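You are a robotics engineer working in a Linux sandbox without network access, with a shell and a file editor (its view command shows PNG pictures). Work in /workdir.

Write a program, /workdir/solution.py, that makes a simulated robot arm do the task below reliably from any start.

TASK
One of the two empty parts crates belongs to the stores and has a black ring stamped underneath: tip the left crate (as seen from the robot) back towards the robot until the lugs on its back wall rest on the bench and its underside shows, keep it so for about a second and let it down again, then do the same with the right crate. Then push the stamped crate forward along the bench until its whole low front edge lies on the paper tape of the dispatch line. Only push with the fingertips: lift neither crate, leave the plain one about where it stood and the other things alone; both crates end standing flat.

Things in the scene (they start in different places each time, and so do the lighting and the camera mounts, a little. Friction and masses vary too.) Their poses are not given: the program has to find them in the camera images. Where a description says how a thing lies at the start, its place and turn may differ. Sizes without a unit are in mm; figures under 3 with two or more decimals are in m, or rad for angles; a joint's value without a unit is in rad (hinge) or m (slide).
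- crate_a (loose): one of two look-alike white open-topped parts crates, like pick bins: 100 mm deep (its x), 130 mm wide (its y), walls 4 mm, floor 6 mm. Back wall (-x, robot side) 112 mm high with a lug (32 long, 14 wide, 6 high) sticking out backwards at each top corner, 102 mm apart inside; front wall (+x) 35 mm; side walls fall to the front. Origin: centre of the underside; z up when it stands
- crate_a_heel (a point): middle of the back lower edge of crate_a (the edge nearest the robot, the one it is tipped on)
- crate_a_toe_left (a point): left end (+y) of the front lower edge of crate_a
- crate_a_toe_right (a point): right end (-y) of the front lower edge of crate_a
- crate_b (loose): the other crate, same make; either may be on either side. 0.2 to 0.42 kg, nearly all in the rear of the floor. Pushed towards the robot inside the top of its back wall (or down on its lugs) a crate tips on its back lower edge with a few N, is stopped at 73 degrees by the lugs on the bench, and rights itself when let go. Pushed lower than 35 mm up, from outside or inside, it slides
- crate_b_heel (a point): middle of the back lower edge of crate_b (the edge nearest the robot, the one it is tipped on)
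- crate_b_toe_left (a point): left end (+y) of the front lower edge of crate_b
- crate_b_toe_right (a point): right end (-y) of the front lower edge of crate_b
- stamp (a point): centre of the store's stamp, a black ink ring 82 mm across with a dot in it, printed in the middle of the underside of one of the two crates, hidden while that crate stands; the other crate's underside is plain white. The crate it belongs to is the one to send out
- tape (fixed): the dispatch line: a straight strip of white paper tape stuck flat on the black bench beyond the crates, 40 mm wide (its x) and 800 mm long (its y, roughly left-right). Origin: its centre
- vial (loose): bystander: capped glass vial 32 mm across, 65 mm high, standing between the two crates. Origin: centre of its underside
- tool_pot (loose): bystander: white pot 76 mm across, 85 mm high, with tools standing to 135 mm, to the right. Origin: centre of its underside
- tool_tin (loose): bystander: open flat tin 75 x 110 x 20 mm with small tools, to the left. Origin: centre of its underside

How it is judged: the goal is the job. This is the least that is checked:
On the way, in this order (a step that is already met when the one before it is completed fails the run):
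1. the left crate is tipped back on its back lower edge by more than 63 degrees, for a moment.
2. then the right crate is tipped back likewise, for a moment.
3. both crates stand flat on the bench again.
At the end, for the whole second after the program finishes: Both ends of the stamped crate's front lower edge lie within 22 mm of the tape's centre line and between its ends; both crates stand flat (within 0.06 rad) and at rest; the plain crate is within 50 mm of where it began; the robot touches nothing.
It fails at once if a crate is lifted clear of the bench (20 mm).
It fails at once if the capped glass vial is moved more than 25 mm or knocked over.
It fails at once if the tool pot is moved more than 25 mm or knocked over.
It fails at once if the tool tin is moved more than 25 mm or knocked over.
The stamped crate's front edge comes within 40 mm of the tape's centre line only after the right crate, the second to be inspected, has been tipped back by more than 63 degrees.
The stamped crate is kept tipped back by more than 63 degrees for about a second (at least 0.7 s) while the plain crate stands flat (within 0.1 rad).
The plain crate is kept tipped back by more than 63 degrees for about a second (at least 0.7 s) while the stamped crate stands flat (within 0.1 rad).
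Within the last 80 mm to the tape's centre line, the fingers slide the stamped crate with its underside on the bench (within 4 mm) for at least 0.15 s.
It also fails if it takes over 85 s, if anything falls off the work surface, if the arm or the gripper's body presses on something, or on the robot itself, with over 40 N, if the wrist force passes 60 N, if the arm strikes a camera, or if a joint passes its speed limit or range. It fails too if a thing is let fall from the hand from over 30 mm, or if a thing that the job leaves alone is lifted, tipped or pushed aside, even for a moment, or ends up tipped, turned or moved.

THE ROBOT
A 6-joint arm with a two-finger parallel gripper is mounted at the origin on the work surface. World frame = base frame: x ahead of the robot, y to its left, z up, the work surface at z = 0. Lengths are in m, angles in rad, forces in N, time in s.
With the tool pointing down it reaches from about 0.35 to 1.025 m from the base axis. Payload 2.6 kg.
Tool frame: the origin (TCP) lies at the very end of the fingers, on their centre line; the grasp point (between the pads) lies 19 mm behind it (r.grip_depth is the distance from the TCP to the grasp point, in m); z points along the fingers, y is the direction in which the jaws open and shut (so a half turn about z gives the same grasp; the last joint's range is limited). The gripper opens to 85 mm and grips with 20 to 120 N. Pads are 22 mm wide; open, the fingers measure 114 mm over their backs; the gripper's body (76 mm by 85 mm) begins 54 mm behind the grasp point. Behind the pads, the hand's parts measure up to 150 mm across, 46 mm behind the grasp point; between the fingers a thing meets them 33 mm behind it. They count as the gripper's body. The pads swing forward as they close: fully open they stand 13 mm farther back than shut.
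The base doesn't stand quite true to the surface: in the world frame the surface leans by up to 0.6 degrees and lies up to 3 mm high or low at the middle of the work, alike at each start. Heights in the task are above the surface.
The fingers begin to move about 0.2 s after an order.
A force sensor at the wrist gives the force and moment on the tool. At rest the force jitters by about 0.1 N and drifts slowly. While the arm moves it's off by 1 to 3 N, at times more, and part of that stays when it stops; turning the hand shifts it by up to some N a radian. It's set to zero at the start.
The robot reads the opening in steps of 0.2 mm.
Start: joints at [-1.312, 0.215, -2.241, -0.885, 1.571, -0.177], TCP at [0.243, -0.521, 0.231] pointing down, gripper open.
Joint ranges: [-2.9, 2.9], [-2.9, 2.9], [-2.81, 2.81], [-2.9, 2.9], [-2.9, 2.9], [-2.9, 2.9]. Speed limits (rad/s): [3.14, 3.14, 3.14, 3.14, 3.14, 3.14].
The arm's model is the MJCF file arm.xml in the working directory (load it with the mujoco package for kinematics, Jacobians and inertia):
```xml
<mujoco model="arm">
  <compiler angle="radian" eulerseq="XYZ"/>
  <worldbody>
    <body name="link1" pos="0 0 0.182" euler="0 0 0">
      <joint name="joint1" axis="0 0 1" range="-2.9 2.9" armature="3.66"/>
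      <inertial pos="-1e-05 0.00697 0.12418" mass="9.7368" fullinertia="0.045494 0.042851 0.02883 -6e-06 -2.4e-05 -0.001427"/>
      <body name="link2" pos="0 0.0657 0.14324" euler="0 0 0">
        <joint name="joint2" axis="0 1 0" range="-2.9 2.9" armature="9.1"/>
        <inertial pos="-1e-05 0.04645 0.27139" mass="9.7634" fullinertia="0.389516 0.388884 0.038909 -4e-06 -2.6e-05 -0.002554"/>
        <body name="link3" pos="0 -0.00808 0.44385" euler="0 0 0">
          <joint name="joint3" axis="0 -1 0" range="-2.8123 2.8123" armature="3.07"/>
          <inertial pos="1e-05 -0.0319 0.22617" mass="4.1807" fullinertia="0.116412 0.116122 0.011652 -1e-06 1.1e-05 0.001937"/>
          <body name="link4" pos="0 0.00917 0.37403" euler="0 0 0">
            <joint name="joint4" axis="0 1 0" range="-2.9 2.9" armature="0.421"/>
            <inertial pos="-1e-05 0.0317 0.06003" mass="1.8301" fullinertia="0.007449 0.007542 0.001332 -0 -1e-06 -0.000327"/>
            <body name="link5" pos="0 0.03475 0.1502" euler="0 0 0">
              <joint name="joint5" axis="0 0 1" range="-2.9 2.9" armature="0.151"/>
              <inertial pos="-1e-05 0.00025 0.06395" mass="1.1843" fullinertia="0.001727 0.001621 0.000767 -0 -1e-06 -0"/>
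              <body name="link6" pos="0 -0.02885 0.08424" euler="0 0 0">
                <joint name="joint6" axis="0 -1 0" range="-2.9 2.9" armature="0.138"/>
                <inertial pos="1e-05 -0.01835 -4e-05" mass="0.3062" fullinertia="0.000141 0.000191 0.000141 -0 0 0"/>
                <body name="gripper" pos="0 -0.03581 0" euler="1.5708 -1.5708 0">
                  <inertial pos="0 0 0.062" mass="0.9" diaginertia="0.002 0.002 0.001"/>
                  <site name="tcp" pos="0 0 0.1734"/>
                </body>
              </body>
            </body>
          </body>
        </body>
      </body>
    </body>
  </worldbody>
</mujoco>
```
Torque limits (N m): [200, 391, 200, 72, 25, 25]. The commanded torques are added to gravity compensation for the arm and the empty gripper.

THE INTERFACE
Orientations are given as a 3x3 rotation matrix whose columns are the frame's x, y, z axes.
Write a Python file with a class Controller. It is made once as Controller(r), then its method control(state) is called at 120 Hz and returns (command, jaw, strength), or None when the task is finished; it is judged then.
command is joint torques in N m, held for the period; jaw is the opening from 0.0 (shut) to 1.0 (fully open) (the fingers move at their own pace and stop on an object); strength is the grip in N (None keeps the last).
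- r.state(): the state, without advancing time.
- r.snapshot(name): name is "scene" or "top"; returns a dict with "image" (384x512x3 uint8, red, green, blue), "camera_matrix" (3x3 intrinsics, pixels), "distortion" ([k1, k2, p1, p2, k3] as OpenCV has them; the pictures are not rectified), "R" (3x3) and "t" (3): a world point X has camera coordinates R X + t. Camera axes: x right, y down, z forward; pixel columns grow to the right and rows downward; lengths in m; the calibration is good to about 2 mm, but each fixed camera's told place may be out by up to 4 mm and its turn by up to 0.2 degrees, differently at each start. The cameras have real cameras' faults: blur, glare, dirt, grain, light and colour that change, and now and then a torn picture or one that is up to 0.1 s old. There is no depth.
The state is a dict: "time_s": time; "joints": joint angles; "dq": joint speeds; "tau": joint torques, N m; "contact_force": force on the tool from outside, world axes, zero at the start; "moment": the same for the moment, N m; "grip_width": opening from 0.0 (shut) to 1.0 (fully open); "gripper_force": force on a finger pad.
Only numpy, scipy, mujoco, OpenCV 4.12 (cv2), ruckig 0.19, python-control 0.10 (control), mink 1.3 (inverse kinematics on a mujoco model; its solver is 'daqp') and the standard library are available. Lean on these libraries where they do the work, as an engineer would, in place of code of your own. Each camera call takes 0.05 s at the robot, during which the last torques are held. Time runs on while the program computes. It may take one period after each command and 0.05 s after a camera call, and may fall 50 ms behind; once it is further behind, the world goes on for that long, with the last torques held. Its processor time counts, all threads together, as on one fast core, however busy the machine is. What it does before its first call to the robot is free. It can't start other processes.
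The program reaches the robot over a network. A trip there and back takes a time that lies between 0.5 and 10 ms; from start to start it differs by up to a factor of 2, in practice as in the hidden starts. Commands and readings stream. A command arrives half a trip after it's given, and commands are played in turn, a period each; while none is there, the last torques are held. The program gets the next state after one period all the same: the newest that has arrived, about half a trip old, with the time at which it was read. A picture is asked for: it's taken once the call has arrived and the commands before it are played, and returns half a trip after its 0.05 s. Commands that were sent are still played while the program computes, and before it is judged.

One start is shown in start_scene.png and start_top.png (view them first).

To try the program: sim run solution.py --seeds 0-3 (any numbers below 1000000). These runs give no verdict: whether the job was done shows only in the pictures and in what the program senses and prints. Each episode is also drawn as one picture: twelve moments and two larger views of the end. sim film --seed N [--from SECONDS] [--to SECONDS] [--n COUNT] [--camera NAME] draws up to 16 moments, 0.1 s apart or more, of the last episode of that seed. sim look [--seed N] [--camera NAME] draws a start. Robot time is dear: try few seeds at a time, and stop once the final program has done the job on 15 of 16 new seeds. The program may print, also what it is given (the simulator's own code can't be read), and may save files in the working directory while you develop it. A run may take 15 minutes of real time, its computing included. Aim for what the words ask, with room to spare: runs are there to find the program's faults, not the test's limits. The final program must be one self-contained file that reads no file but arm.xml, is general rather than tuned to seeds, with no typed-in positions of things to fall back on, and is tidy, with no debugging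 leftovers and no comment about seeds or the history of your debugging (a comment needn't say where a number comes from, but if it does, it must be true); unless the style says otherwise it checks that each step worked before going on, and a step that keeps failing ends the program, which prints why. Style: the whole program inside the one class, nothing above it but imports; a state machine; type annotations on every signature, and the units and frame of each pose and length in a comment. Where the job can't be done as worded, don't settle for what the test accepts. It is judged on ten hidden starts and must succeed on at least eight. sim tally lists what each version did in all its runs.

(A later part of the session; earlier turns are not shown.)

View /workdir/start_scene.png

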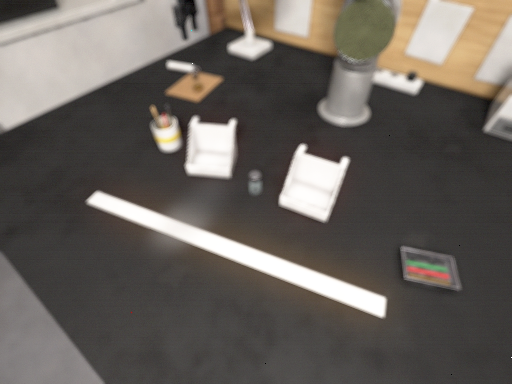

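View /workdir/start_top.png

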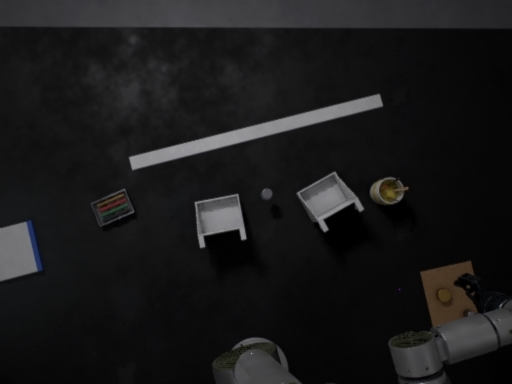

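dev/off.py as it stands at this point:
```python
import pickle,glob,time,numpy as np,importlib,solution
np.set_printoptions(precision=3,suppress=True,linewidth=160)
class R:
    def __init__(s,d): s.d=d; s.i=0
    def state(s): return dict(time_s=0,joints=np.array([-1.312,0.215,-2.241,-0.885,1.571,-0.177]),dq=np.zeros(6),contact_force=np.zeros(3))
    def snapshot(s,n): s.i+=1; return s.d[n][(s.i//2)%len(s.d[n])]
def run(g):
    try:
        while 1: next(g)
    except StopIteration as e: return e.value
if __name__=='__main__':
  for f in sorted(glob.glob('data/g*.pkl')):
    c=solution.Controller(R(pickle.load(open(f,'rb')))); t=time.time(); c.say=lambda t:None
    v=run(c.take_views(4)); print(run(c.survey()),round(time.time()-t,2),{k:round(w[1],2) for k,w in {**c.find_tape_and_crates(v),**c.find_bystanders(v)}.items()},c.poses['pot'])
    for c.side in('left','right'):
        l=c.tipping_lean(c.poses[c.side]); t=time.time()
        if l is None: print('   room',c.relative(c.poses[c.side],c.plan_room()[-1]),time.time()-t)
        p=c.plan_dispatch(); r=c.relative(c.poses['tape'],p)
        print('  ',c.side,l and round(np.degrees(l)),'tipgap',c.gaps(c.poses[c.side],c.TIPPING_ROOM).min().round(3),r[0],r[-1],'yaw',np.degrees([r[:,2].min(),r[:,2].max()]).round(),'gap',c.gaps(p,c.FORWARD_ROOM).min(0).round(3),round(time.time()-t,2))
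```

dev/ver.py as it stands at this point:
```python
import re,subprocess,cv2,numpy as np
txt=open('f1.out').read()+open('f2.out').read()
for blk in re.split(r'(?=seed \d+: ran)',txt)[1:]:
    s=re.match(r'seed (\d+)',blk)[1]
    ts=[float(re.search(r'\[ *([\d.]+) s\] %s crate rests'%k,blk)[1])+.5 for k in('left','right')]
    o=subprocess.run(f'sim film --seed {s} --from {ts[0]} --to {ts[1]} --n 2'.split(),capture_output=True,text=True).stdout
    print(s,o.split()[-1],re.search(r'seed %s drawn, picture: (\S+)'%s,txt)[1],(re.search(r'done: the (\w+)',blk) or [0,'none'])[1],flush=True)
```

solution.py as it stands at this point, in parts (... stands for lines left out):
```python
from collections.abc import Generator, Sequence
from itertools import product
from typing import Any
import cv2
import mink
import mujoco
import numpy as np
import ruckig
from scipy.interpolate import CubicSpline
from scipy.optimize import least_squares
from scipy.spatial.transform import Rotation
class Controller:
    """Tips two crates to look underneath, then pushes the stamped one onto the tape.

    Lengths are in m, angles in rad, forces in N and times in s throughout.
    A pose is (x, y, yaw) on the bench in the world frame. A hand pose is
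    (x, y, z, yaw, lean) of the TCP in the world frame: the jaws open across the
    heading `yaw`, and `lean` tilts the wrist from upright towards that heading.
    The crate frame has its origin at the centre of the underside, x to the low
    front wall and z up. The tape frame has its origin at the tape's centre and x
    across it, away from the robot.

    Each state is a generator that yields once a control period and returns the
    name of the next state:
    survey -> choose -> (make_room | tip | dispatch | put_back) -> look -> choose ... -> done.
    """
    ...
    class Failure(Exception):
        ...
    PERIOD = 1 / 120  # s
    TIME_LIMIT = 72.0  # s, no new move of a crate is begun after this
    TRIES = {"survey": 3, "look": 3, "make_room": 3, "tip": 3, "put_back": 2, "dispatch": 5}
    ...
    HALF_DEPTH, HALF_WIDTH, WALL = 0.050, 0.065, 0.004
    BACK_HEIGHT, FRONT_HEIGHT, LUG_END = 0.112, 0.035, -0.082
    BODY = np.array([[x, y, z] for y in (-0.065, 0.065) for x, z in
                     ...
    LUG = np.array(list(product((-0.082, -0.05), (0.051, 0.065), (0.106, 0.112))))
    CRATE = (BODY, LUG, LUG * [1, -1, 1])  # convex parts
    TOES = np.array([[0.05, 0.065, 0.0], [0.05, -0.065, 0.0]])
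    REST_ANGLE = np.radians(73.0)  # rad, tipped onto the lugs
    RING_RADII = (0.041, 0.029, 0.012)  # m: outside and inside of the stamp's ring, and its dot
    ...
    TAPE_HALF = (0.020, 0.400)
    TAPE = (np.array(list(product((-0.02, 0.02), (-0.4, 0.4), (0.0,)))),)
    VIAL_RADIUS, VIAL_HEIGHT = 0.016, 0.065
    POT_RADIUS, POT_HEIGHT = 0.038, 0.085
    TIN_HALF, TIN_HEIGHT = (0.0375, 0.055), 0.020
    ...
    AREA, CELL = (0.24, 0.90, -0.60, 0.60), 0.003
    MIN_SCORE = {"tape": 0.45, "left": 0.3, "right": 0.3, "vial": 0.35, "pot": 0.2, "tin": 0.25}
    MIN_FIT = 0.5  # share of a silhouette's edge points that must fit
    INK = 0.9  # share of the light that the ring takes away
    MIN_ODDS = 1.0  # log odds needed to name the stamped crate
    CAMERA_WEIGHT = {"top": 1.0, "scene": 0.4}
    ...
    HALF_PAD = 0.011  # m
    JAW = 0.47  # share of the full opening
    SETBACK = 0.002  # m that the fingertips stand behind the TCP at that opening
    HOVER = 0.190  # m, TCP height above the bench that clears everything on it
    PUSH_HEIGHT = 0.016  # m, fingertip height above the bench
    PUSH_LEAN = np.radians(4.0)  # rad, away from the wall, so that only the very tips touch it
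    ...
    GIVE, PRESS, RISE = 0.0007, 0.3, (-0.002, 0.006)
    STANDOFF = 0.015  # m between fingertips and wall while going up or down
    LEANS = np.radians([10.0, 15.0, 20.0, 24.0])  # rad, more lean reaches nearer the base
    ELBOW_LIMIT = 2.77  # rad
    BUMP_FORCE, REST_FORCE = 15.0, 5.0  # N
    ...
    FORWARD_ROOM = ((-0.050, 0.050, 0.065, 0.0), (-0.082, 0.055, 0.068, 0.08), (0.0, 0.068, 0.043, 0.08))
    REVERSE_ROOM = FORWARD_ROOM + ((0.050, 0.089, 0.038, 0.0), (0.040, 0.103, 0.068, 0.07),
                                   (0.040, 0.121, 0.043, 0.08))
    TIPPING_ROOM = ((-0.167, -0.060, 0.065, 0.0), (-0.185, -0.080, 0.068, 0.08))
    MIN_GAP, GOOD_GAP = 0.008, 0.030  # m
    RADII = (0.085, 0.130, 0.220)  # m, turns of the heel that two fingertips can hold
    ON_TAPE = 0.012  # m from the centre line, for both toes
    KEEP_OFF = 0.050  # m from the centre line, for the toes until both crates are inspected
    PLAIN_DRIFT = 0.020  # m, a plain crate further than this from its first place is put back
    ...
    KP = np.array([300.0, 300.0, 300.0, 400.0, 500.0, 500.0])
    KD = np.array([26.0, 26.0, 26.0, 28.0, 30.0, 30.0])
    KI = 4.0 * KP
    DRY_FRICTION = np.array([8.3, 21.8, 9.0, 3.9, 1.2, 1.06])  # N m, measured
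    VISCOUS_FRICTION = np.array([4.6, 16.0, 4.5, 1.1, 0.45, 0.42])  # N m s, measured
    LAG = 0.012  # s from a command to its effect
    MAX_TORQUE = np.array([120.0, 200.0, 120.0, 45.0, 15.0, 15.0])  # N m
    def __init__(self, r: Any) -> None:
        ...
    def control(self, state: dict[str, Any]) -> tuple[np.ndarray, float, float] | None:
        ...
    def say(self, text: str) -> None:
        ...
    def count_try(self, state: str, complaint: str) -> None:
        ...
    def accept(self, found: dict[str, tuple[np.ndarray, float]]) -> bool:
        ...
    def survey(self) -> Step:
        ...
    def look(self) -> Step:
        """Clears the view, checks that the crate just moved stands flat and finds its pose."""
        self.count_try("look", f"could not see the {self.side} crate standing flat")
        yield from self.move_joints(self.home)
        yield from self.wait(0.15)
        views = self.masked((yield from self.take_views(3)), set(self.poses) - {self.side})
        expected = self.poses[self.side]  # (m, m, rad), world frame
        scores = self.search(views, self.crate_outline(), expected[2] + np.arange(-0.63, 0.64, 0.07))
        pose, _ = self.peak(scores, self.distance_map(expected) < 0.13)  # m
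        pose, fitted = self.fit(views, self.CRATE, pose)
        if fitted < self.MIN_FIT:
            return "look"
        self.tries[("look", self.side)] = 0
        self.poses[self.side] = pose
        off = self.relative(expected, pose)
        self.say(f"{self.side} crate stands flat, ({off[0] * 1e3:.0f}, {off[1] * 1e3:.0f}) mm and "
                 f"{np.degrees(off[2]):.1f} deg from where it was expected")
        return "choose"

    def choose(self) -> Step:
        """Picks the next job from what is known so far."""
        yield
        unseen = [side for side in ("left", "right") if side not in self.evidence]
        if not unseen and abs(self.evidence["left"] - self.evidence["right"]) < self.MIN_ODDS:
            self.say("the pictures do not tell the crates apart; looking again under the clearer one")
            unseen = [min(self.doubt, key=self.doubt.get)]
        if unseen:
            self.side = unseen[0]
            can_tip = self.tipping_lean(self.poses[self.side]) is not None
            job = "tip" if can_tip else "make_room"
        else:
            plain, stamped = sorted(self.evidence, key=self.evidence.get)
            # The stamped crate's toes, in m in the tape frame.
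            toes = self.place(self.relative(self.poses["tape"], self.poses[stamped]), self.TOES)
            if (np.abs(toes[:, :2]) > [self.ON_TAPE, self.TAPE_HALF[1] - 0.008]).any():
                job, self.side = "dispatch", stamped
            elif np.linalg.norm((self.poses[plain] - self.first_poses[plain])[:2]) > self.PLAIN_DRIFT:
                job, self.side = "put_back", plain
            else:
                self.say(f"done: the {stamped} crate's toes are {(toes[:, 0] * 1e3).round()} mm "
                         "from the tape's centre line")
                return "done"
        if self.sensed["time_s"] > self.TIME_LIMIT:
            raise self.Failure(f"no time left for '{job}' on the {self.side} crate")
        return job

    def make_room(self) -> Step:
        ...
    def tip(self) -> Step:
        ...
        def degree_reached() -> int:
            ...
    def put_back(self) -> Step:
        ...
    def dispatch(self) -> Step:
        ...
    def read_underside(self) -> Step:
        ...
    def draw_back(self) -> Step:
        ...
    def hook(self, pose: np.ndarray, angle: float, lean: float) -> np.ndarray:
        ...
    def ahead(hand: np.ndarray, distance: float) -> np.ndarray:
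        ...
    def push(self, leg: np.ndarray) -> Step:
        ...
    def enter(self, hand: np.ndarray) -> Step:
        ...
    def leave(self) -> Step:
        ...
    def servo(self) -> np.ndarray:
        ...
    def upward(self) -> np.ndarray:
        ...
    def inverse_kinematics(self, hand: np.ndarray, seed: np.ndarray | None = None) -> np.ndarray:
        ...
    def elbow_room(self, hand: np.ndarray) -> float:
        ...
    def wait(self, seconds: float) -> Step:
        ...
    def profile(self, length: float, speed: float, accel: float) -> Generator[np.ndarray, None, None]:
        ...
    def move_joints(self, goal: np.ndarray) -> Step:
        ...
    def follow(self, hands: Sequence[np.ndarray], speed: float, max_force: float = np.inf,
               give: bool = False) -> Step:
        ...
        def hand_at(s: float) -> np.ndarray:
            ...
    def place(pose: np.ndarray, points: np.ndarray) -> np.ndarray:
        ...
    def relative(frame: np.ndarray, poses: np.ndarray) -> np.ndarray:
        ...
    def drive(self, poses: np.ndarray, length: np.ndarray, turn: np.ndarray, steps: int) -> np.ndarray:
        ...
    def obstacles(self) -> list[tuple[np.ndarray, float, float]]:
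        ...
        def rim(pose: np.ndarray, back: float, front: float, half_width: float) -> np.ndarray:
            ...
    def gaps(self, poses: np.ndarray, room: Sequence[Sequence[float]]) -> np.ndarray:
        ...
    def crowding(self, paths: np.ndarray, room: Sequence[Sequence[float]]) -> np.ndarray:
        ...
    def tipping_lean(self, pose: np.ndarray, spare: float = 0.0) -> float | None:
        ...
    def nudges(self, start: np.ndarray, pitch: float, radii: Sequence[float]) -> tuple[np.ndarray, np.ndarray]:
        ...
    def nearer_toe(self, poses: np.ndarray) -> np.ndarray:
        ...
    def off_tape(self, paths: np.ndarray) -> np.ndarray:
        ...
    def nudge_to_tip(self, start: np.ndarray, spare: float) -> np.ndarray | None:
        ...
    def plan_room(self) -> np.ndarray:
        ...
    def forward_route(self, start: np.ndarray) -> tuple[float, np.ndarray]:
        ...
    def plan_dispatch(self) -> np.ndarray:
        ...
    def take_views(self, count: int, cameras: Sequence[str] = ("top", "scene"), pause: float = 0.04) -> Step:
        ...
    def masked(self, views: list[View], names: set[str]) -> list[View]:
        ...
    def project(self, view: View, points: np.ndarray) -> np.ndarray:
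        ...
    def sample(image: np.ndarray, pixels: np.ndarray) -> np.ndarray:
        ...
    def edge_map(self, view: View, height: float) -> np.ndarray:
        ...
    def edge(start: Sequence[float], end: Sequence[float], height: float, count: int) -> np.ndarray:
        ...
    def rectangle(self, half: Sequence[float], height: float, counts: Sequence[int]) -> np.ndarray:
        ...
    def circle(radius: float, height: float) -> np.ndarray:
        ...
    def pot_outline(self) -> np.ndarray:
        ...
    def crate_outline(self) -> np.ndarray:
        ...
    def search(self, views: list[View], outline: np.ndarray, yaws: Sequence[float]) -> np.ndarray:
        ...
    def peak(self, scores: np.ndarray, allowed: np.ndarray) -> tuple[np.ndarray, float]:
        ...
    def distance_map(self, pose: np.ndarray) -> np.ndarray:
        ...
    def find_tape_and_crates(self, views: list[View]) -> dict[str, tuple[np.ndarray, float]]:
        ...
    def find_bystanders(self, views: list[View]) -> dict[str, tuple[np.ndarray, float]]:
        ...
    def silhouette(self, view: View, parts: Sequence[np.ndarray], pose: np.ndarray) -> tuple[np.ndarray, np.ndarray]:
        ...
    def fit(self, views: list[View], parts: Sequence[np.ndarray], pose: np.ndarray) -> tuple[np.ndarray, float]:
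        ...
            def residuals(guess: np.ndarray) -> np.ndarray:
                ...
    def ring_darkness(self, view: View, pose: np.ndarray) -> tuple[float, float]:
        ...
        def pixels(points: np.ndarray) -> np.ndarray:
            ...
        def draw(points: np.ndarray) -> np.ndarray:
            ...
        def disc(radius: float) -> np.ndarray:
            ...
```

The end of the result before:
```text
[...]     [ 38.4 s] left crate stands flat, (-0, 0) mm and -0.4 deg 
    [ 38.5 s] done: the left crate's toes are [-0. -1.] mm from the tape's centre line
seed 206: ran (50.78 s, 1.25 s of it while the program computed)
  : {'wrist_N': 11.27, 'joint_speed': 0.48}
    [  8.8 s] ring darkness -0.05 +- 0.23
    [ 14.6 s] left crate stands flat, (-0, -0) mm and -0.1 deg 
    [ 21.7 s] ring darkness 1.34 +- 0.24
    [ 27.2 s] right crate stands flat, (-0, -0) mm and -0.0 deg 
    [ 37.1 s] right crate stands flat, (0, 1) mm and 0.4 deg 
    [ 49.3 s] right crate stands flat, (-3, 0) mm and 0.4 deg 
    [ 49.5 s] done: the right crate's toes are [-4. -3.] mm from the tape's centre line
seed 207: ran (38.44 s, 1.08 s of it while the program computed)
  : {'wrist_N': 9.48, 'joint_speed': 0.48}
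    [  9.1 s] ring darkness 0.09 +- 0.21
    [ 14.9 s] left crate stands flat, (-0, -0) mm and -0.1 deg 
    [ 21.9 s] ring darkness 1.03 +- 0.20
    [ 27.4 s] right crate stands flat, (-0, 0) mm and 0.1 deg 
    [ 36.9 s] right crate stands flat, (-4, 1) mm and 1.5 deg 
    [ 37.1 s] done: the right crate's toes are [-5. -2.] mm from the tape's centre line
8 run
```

```bash
cd /workdir; sim run solution.py --seeds 208-215 > dev/f2.out 2>&1; grep -v "printed\|found\|drawn\|rests" dev/f2.out | sed 's/peaks (.*limit)//; s/from where it was expected//'
python - <<'E'
import re,subprocess,cv2,numpy as np,sys
sys.path.insert(0,'dev'); import solution; from off import R
txt=open('dev/f1.out').read()+open('dev/f2.out').read(); T=[];E=[]
film=lambda a:cv2.imread(subprocess.run(('sim film '+a).split(),capture_output=True,text=True).stdout.split()[-1])
print(sorted(set(re.findall(r'lugs at (\d+)',txt))))
for blk in re.split(r'(?=seed \d+: ran)',txt)[1:]:
    s,end=re.match(r'seed (\d+): ran \(([\d.]+)',blk).groups(); side=(re.search(r'done: the (\w+)',blk) or [0,'none'])[1]
    ts=[float(re.search(r'\[ *([\d.]+) s\] %s crate rests'%k,blk)[1])+.5 for k in('left','right')]
    A=film(f'--seed {s} --from {ts[0]} --to {ts[1]} --n 2')
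    t=cv2.resize(np.hstack([A[90:300,250:500],A[90:300,750:1000]]),(650,273)); t=(255*(t/255)**.7).astype('uint8'); cv2.putText(t,f'{s} sent {side}',(3,18),0,.6,(0,255,255),2); T.append(t)
    A=film(f'--seed {s} --from 0 --to {float(end)-.1} --n 2 --camera top')[...,1]; a,b=A[80:330,80:560],A[80:330,680:1160]
    im=np.dstack([b,b,a]); cv2.putText(im,f'{s} sent {side}',(3,18),0,.6,(0,255,255),2); E.append(im)
    c=solution.Controller(R(None)); c.poses={n:np.array(v.split(),float) for n,v in re.findall(r'(\w+) \[([-\d. e]+)\]',re.search('found.*',blk)[0])}; c.first_poses=dict(c.poses); o=''
    for c.side in('left','right'):
        if c.tipping_lean(c.poses[c.side]) is None: d=c.plan_room()[-1]-c.poses[c.side]; o+=f' nudge {c.side} {np.hypot(*d[:2])*1e3:.0f} mm {np.degrees(d[2]):.0f} deg'
    if side!='none': print(s,side,(c.place(c.relative(c.poses['tape'],c.poses[side]),c.TOES)[:,0]*1e3).round(),o)
T+=[T[0]*0]*2
cv2.imwrite('dev/z.png',np.vstack([np.hstack(T[i:i+3]) for i in range(0,18,3)])); cv2.imwrite('dev/z2.png',np.vstack([np.hstack(E[i:i+4]) for i in range(0,16,4)]))
E
sim tally | tail -1; sim film --seed 204 --from 2 --to 68 --n 16
```

View /workdir/dev/z.png

View /workdir/dev/z2.png

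```text
seed 208: ran (3.68 s, 1.0 s of it while the program computed)
  : {'wrist_N': 0.85, 'joint_speed': 0.01}
    [  2.3 s] stopped: there is no room to tip the left crate
seed 209: ran (39.42 s, 0.93 s of it while the program computed)
  : {'wrist_N': 9.8, 'joint_speed': 0.48}
    [  9.0 s] ring darkness 0.07 +- 0.07
    [ 14.8 s] left crate stands flat, (-0, -0) mm and -0.4 deg 
    [ 21.9 s] ring darkness 0.72 +- 0.09
    [ 27.4 s] right crate stands flat, (-0, -0) mm and -0.2 deg 
    [ 37.9 s] right crate stands flat, (-2, 0) mm and 0.8 deg 
    [ 38.1 s] done: the right crate's toes are [-3. -1.] mm from the tape's centre line
seed 210: ran (42.43 s, 0.97 s of it while the program computed)
  : {'wrist_N': 10.39, 'joint_speed': 0.48}
    [  9.2 s] ring darkness 0.03 +- 0.49
    [ 15.0 s] left crate stands flat, (0, -0) mm and 0.0 deg 
    [ 22.0 s] ring darkness 1.00 +- 0.13
    [ 27.4 s] right crate stands flat, (-0, -0) mm and -0.2 deg 
    [ 41.0 s] right crate stands flat, (-3, 1) mm and 0.6 deg 
    [ 41.1 s] done: the right crate's toes are [-3. -2.] mm from the tape's centre line
seed 211: ran (38.93 s, 1.02 s of it while the program computed)
  : {'wrist_N': 9.42, 'joint_speed': 0.48}
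    [  9.0 s] ring darkness 1.22 +- 0.26
    [  9.0 s] drawing it 20 mm back from the tape
    [ 15.4 s] left crate stands flat, (1, 1) mm and 1.1 deg 
    [ 22.3 s] ring darkness -0.01 +- 0.30
    [ 27.7 s] right crate stands flat, (-0, -0) mm and -0.0 deg 
    [ 37.5 s] left crate stands flat, (-6, 0) mm and -0.1 deg 
    [ 37.6 s] done: the left crate's toes are [-6. -6.] mm from the tape's centre line
seed 212: ran (41.73 s, 1.02 s of it while the program computed)
  : {'wrist_N': 10.55, 'joint_speed': 0.48}
    [  8.9 s] ring darkness -0.04 +- 0.11
    [ 14.6 s] left crate stands flat, (-0, -0) mm and -0.1 deg 
    [ 21.6 s] ring darkness 1.09 +- 0.14
    [ 27.1 s] right crate stands flat, (-0, 0) mm and -0.0 deg 
    [ 40.2 s] right crate stands flat, (-1, 1) mm and 0.4 deg 
    [ 40.4 s] done: the right crate's toes are [-1. -0.] mm from the tape's centre line
seed 213: ran (40.98 s, 1.24 s of it while the program computed)
  : {'wrist_N': 11.56, 'joint_speed': 0.48}
    [  9.1 s] ring darkness 1.06 +- 0.12
    [ 14.8 s] left crate stands flat, (-1, 0) mm and 0.4 deg 
    [ 22.0 s] ring darkness -0.01 +- 0.11
    [ 27.5 s] right crate stands flat, (-0, 0) mm and 0.4 deg 
    [ 39.5 s] left crate stands flat, (-1, -0) mm and -0.3 deg 
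    [ 39.7 s] done: the left crate's toes are [-0. -1.] mm from the tape's centre line
seed 214: ran (38.49 s, 1.17 s of it while the program computed)
  : {'wrist_N': 9.31, 'joint_speed': 0.48}
    [  9.2 s] ring darkness -0.09 +- 0.13
    [ 15.2 s] left crate stands flat, (-2, -1) mm and -0.3 deg 
    [ 22.2 s] ring darkness 0.81 +- 0.20
    [ 27.7 s] right crate stands flat, (-1, 0) mm and 0.1 deg 
    [ 37.1 s] right crate stands flat, (-1, 0) mm and 0.7 deg 
    [ 37.2 s] done: the right crate's toes are [-2. -0.] mm from the tape's centre line
seed 215: ran (29.56 s, 1.35 s of it while the program computed)
  : {'wrist_N': 9.88, 'joint_speed': 0.48}
    [  9.7 s] ring darkness 0.91 +- 0.23
    [ 15.6 s] left crate stands flat, (-0, -0) mm and -0.2 deg 
    [ 22.7 s] ring darkness -0.03 +- 0.06
    [ 28.1 s] right crate stands flat, (-0, -0) mm and 0.1 deg 
    [ 28.2 s] stopped: there is no free way to the tape
8 run
['73', '74', '75']
200 left [-217. -162.] 
201 left [-192. -137.] 
202 right [-240. -147.]  nudge left 14 mm -8 deg
203 left [-151.  -76.] 
204 left [-109.  -66.]  nudge left 23 mm 13 deg
205 left [-80. -27.] 
206 right [-226. -140.] 
207 right [-110.  -47.] 
version 10, solution.py as it stands: 16 runs, on seeds 200-215; peak wrist force 12 N, highest fall 0 mm, largest shift of a thing to be left alone 12 mm
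picture: /workdir/pics/part_53_204.png
Traceback (most recent call last):
  File "<stdin>", line 8, in <module>
TypeError: 'NoneType' object is not subscriptable
```

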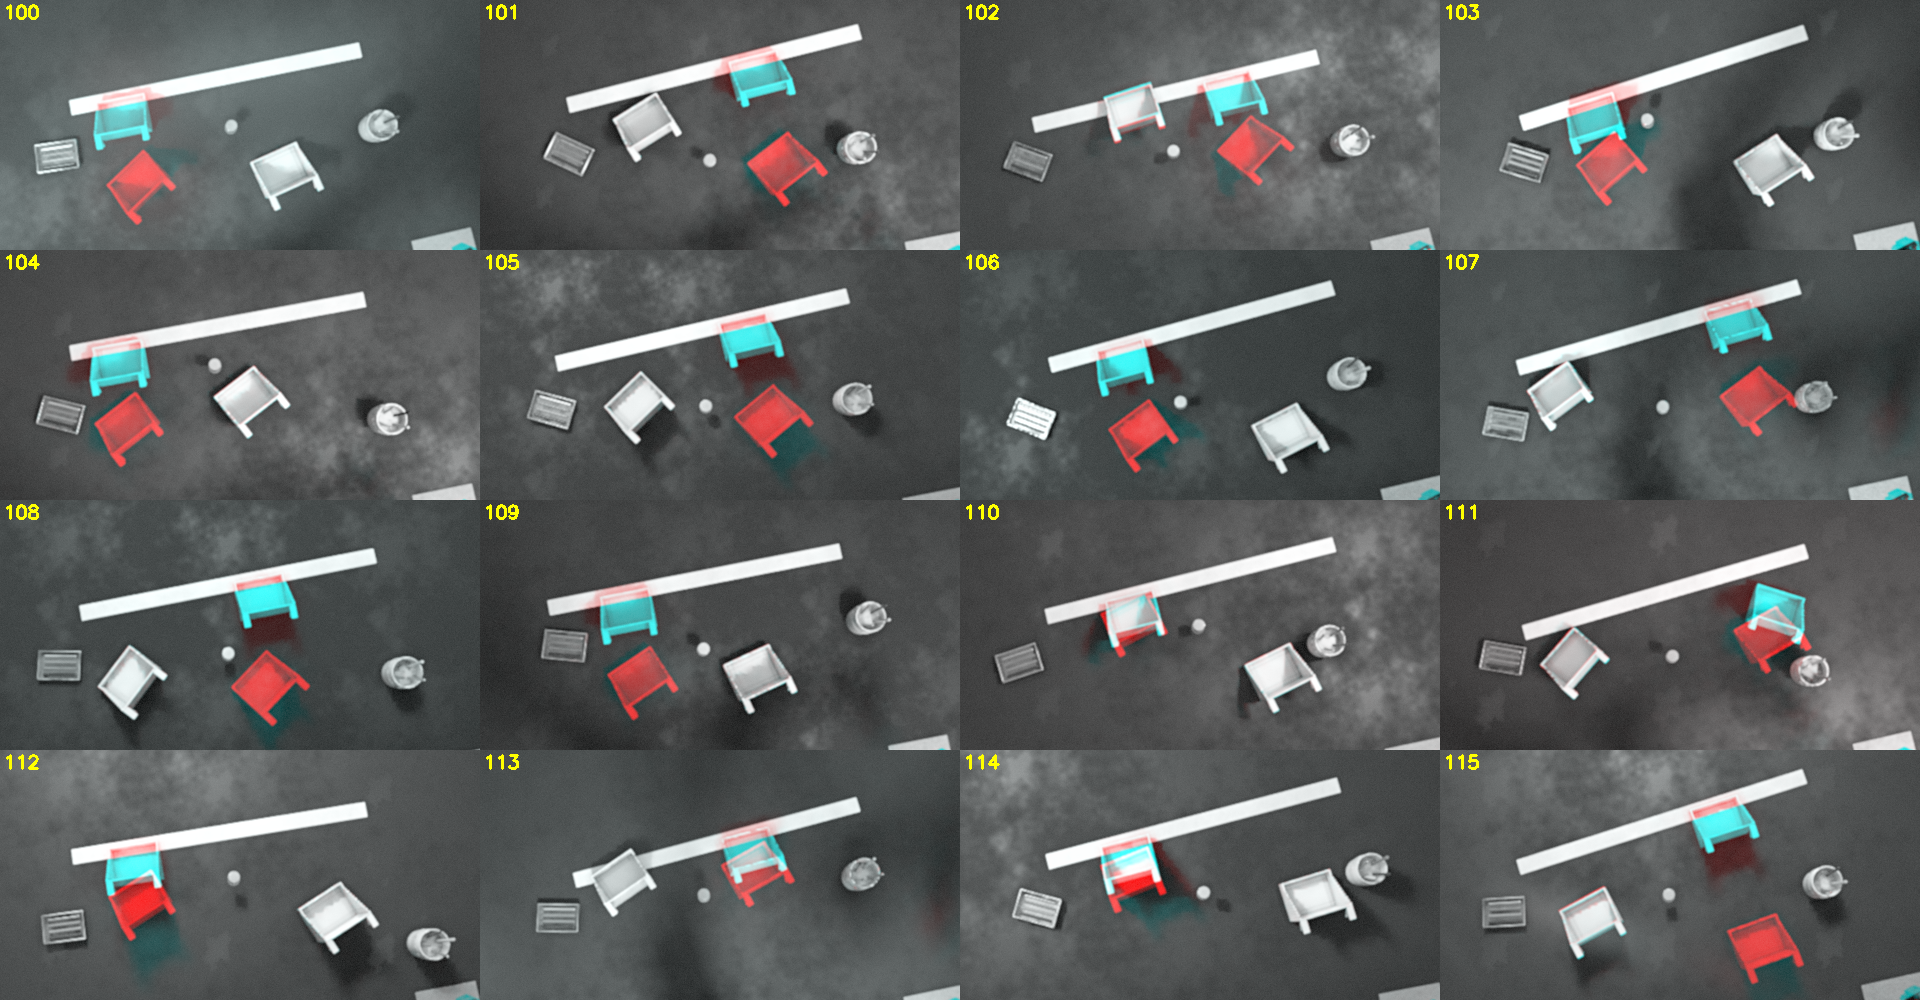

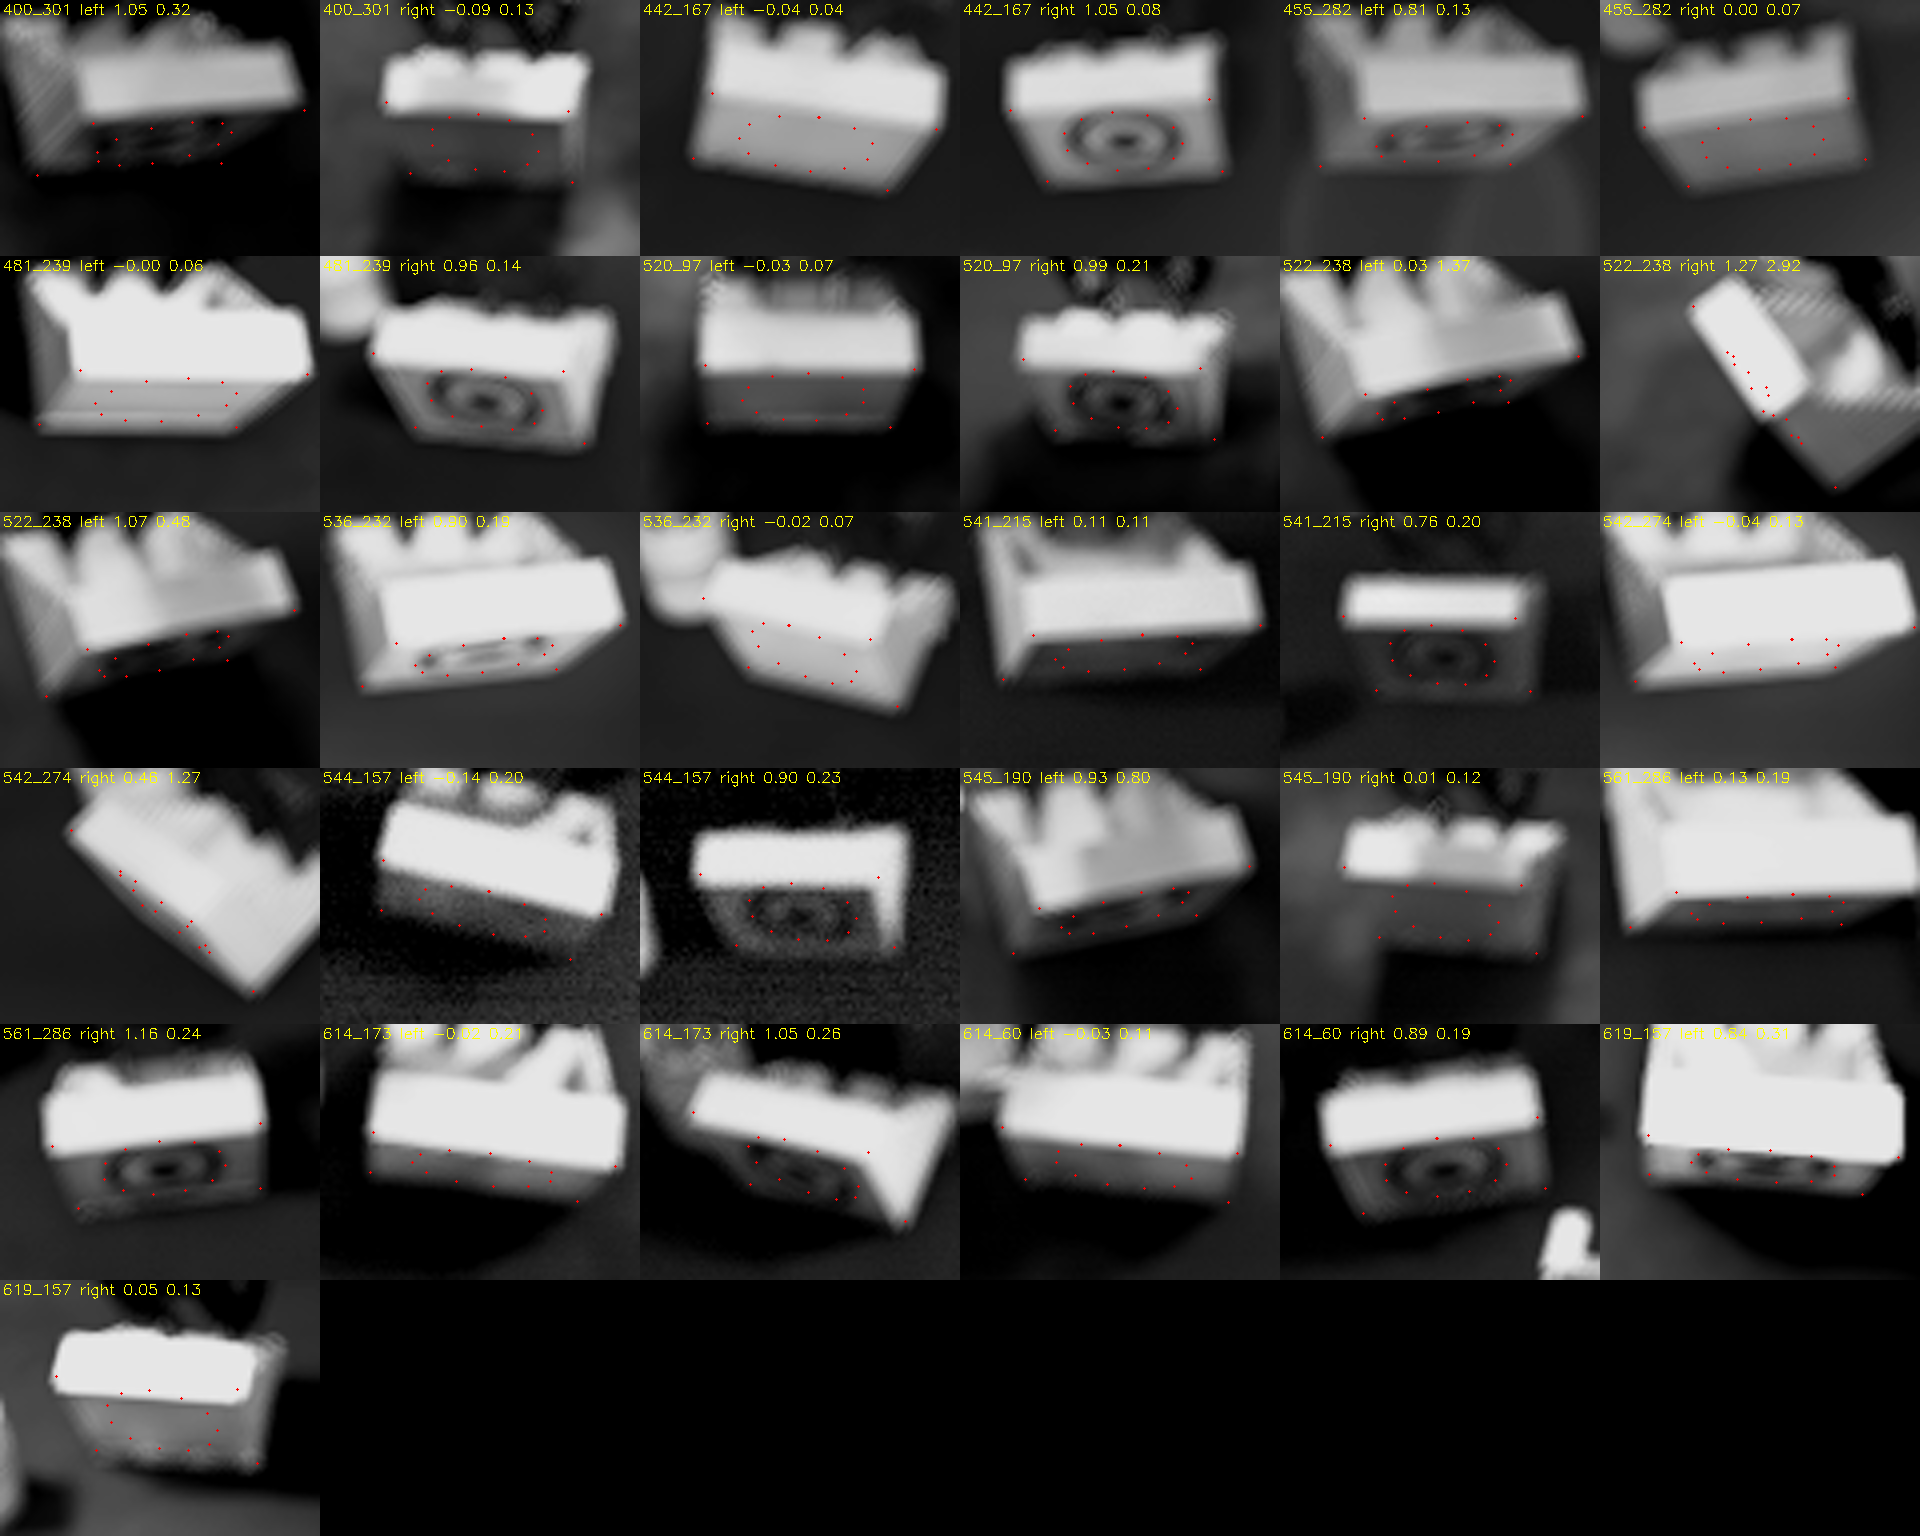

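```bash
cd /workdir; python - <<'E'
import re,cv2,numpy as np,sys
sys.path.insert(0,'dev'); import solution; from off import R
txt=open('dev/f1.out').read()+open('dev/f2.out').read(); E=[]
for blk in re.split(r'(?=seed \d+: ran)',txt)[1:]:
    s=blk[5:8]
    if s not in('202','204','208','215'): continue
    c=solution.Controller(R(None)); c.poses={n:np.array(v.split(),float) for n,v in re.findall(r'(\w+) \[([-\d. e]+)\]',re.search('found.*',blk)[0])}
    print(s,c.poses)
    for c.side in('left','right'): print('  ',c.side,'tape frame',c.relative(c.poses['tape'],c.poses[c.side]),'gaps',c.gaps(c.poses[c.side],c.FORWARD_ROOM),'tip',c.gaps(c.poses[c.side],c.TIPPING_ROOM),{k:c.relative(c.poses[c.side],c.poses[k]) for k in('vial','tin')})
    B=cv2.imread(re.search(r'seed %s drawn, picture: (\S+)'%s,txt)[1]); e=cv2.resize(B[755:1005,80:560],None,fx=2,fy=2); cv2.putText(e,s,(3,18),0,.6,(0,255,255),2); E.append(e)
cv2.imwrite('dev/z.png',np.vstack([np.hstack(E[:2]),np.hstack(E[2:])]))
E
```

View /workdir/dev/z.png

View /workdir/pics/part_53_204.png

```text
202 {'tape': array([ 0.709, -0.001,  0.273]), 'right': array([ 0.482, -0.038,  1.069]), 'left': array([0.527, 0.217, 0.812]), 'vial': array([0.654, 0.009, 0.   ]), 'pot': array([ 0.471, -0.417,  0.   ]), 'tin': array([ 0.438,  0.417, -0.25 ])}
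   left tape frame [-0.116  0.259  0.539] gaps [0.155 0.492 0.078 0.099] tip [0.154 0.415 0.138 0.   ] {'vial': array([-0.064, -0.235, -0.812]), 'tin': array([ 0.084,  0.202, -1.062])}
   right tape frame [-0.229  0.026  0.796] gaps [0.081 0.238 0.318 0.081] tip [0.178 0.147 0.419 0.209] {'vial': array([ 0.124, -0.128, -1.069]), 'tin': array([ 0.378,  0.257, -1.319])}
204 {'tape': array([0.718, 0.011, 0.204]), 'right': array([ 0.55 , -0.175,  0.543]), 'left': array([0.561, 0.103, 0.541]), 'vial': array([0.501, 0.015, 0.   ]), 'pot': array([ 0.546, -0.399,  0.   ]), 'tin': array([ 0.534,  0.372, -0.15 ])}
   left tape frame [-0.135  0.122  0.337] gaps [0.031 0.364 0.128 0.102] tip [-0.016  0.327  0.195  0.1  ] {'vial': array([-0.097, -0.045, -0.541]), 'tin': array([ 0.115,  0.244, -0.691])}
   right tape frame [-0.202 -0.148  0.339] gaps [0.107 0.089 0.406 0.101] tip [0.153 0.084 0.472 0.166] {'vial': array([ 0.056,  0.188, -0.543]), 'tin': array([ 0.269,  0.477, -0.693])}
208 {'tape': array([0.731, 0.008, 0.25 ]), 'right': array([ 0.541, -0.085,  1.05 ]), 'left': array([0.577, 0.109, 0.639]), 'vial': array([0.507, 0.042, 0.   ]), 'pot': array([ 0.591, -0.387,  0.   ]), 'tin': array([0.438, 0.405, 0.45 ])}
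   left tape frame [-0.124  0.136  0.389] gaps [0.03  0.356 0.199 0.034] tip [-0.016  0.315  0.223  0.   ] {'vial': array([-0.096, -0.012, -0.639]), 'tin': array([ 0.065,  0.32 , -0.189])}
   right tape frame [-0.207 -0.043  0.8  ] gaps [0.035 0.162 0.358 0.017] tip [0.14  0.098 0.445 0.145] {'vial': array([ 0.093,  0.093, -1.05 ]), 'tin': array([ 0.374,  0.333, -0.6  ])}
215 {'tape': array([ 0.732, -0.014,  0.296]), 'right': array([ 0.591, -0.172,  0.547]), 'left': array([0.461, 0.247, 0.854]), 'vial': array([0.606, 0.012, 0.   ]), 'pot': array([ 0.558, -0.447,  0.   ]), 'tin': array([ 0.513,  0.393, -0.15 ])}
   left tape frame [-0.183  0.329  0.558] gaps [0.185 0.558 0.028 0.271] tip [0.183 0.499 0.138 0.24 ] {'vial': array([-0.082, -0.264, -0.854]), 'tin': array([ 0.144,  0.057, -1.004])}
   right tape frame [-0.181 -0.11   0.251] gaps [0.087 0.136 0.427 0.271] tip [0.172 0.112 0.482 0.294] {'vial': array([ 0.109,  0.149, -0.547]), 'tin': array([ 0.227,  0.523, -0.697])}
```

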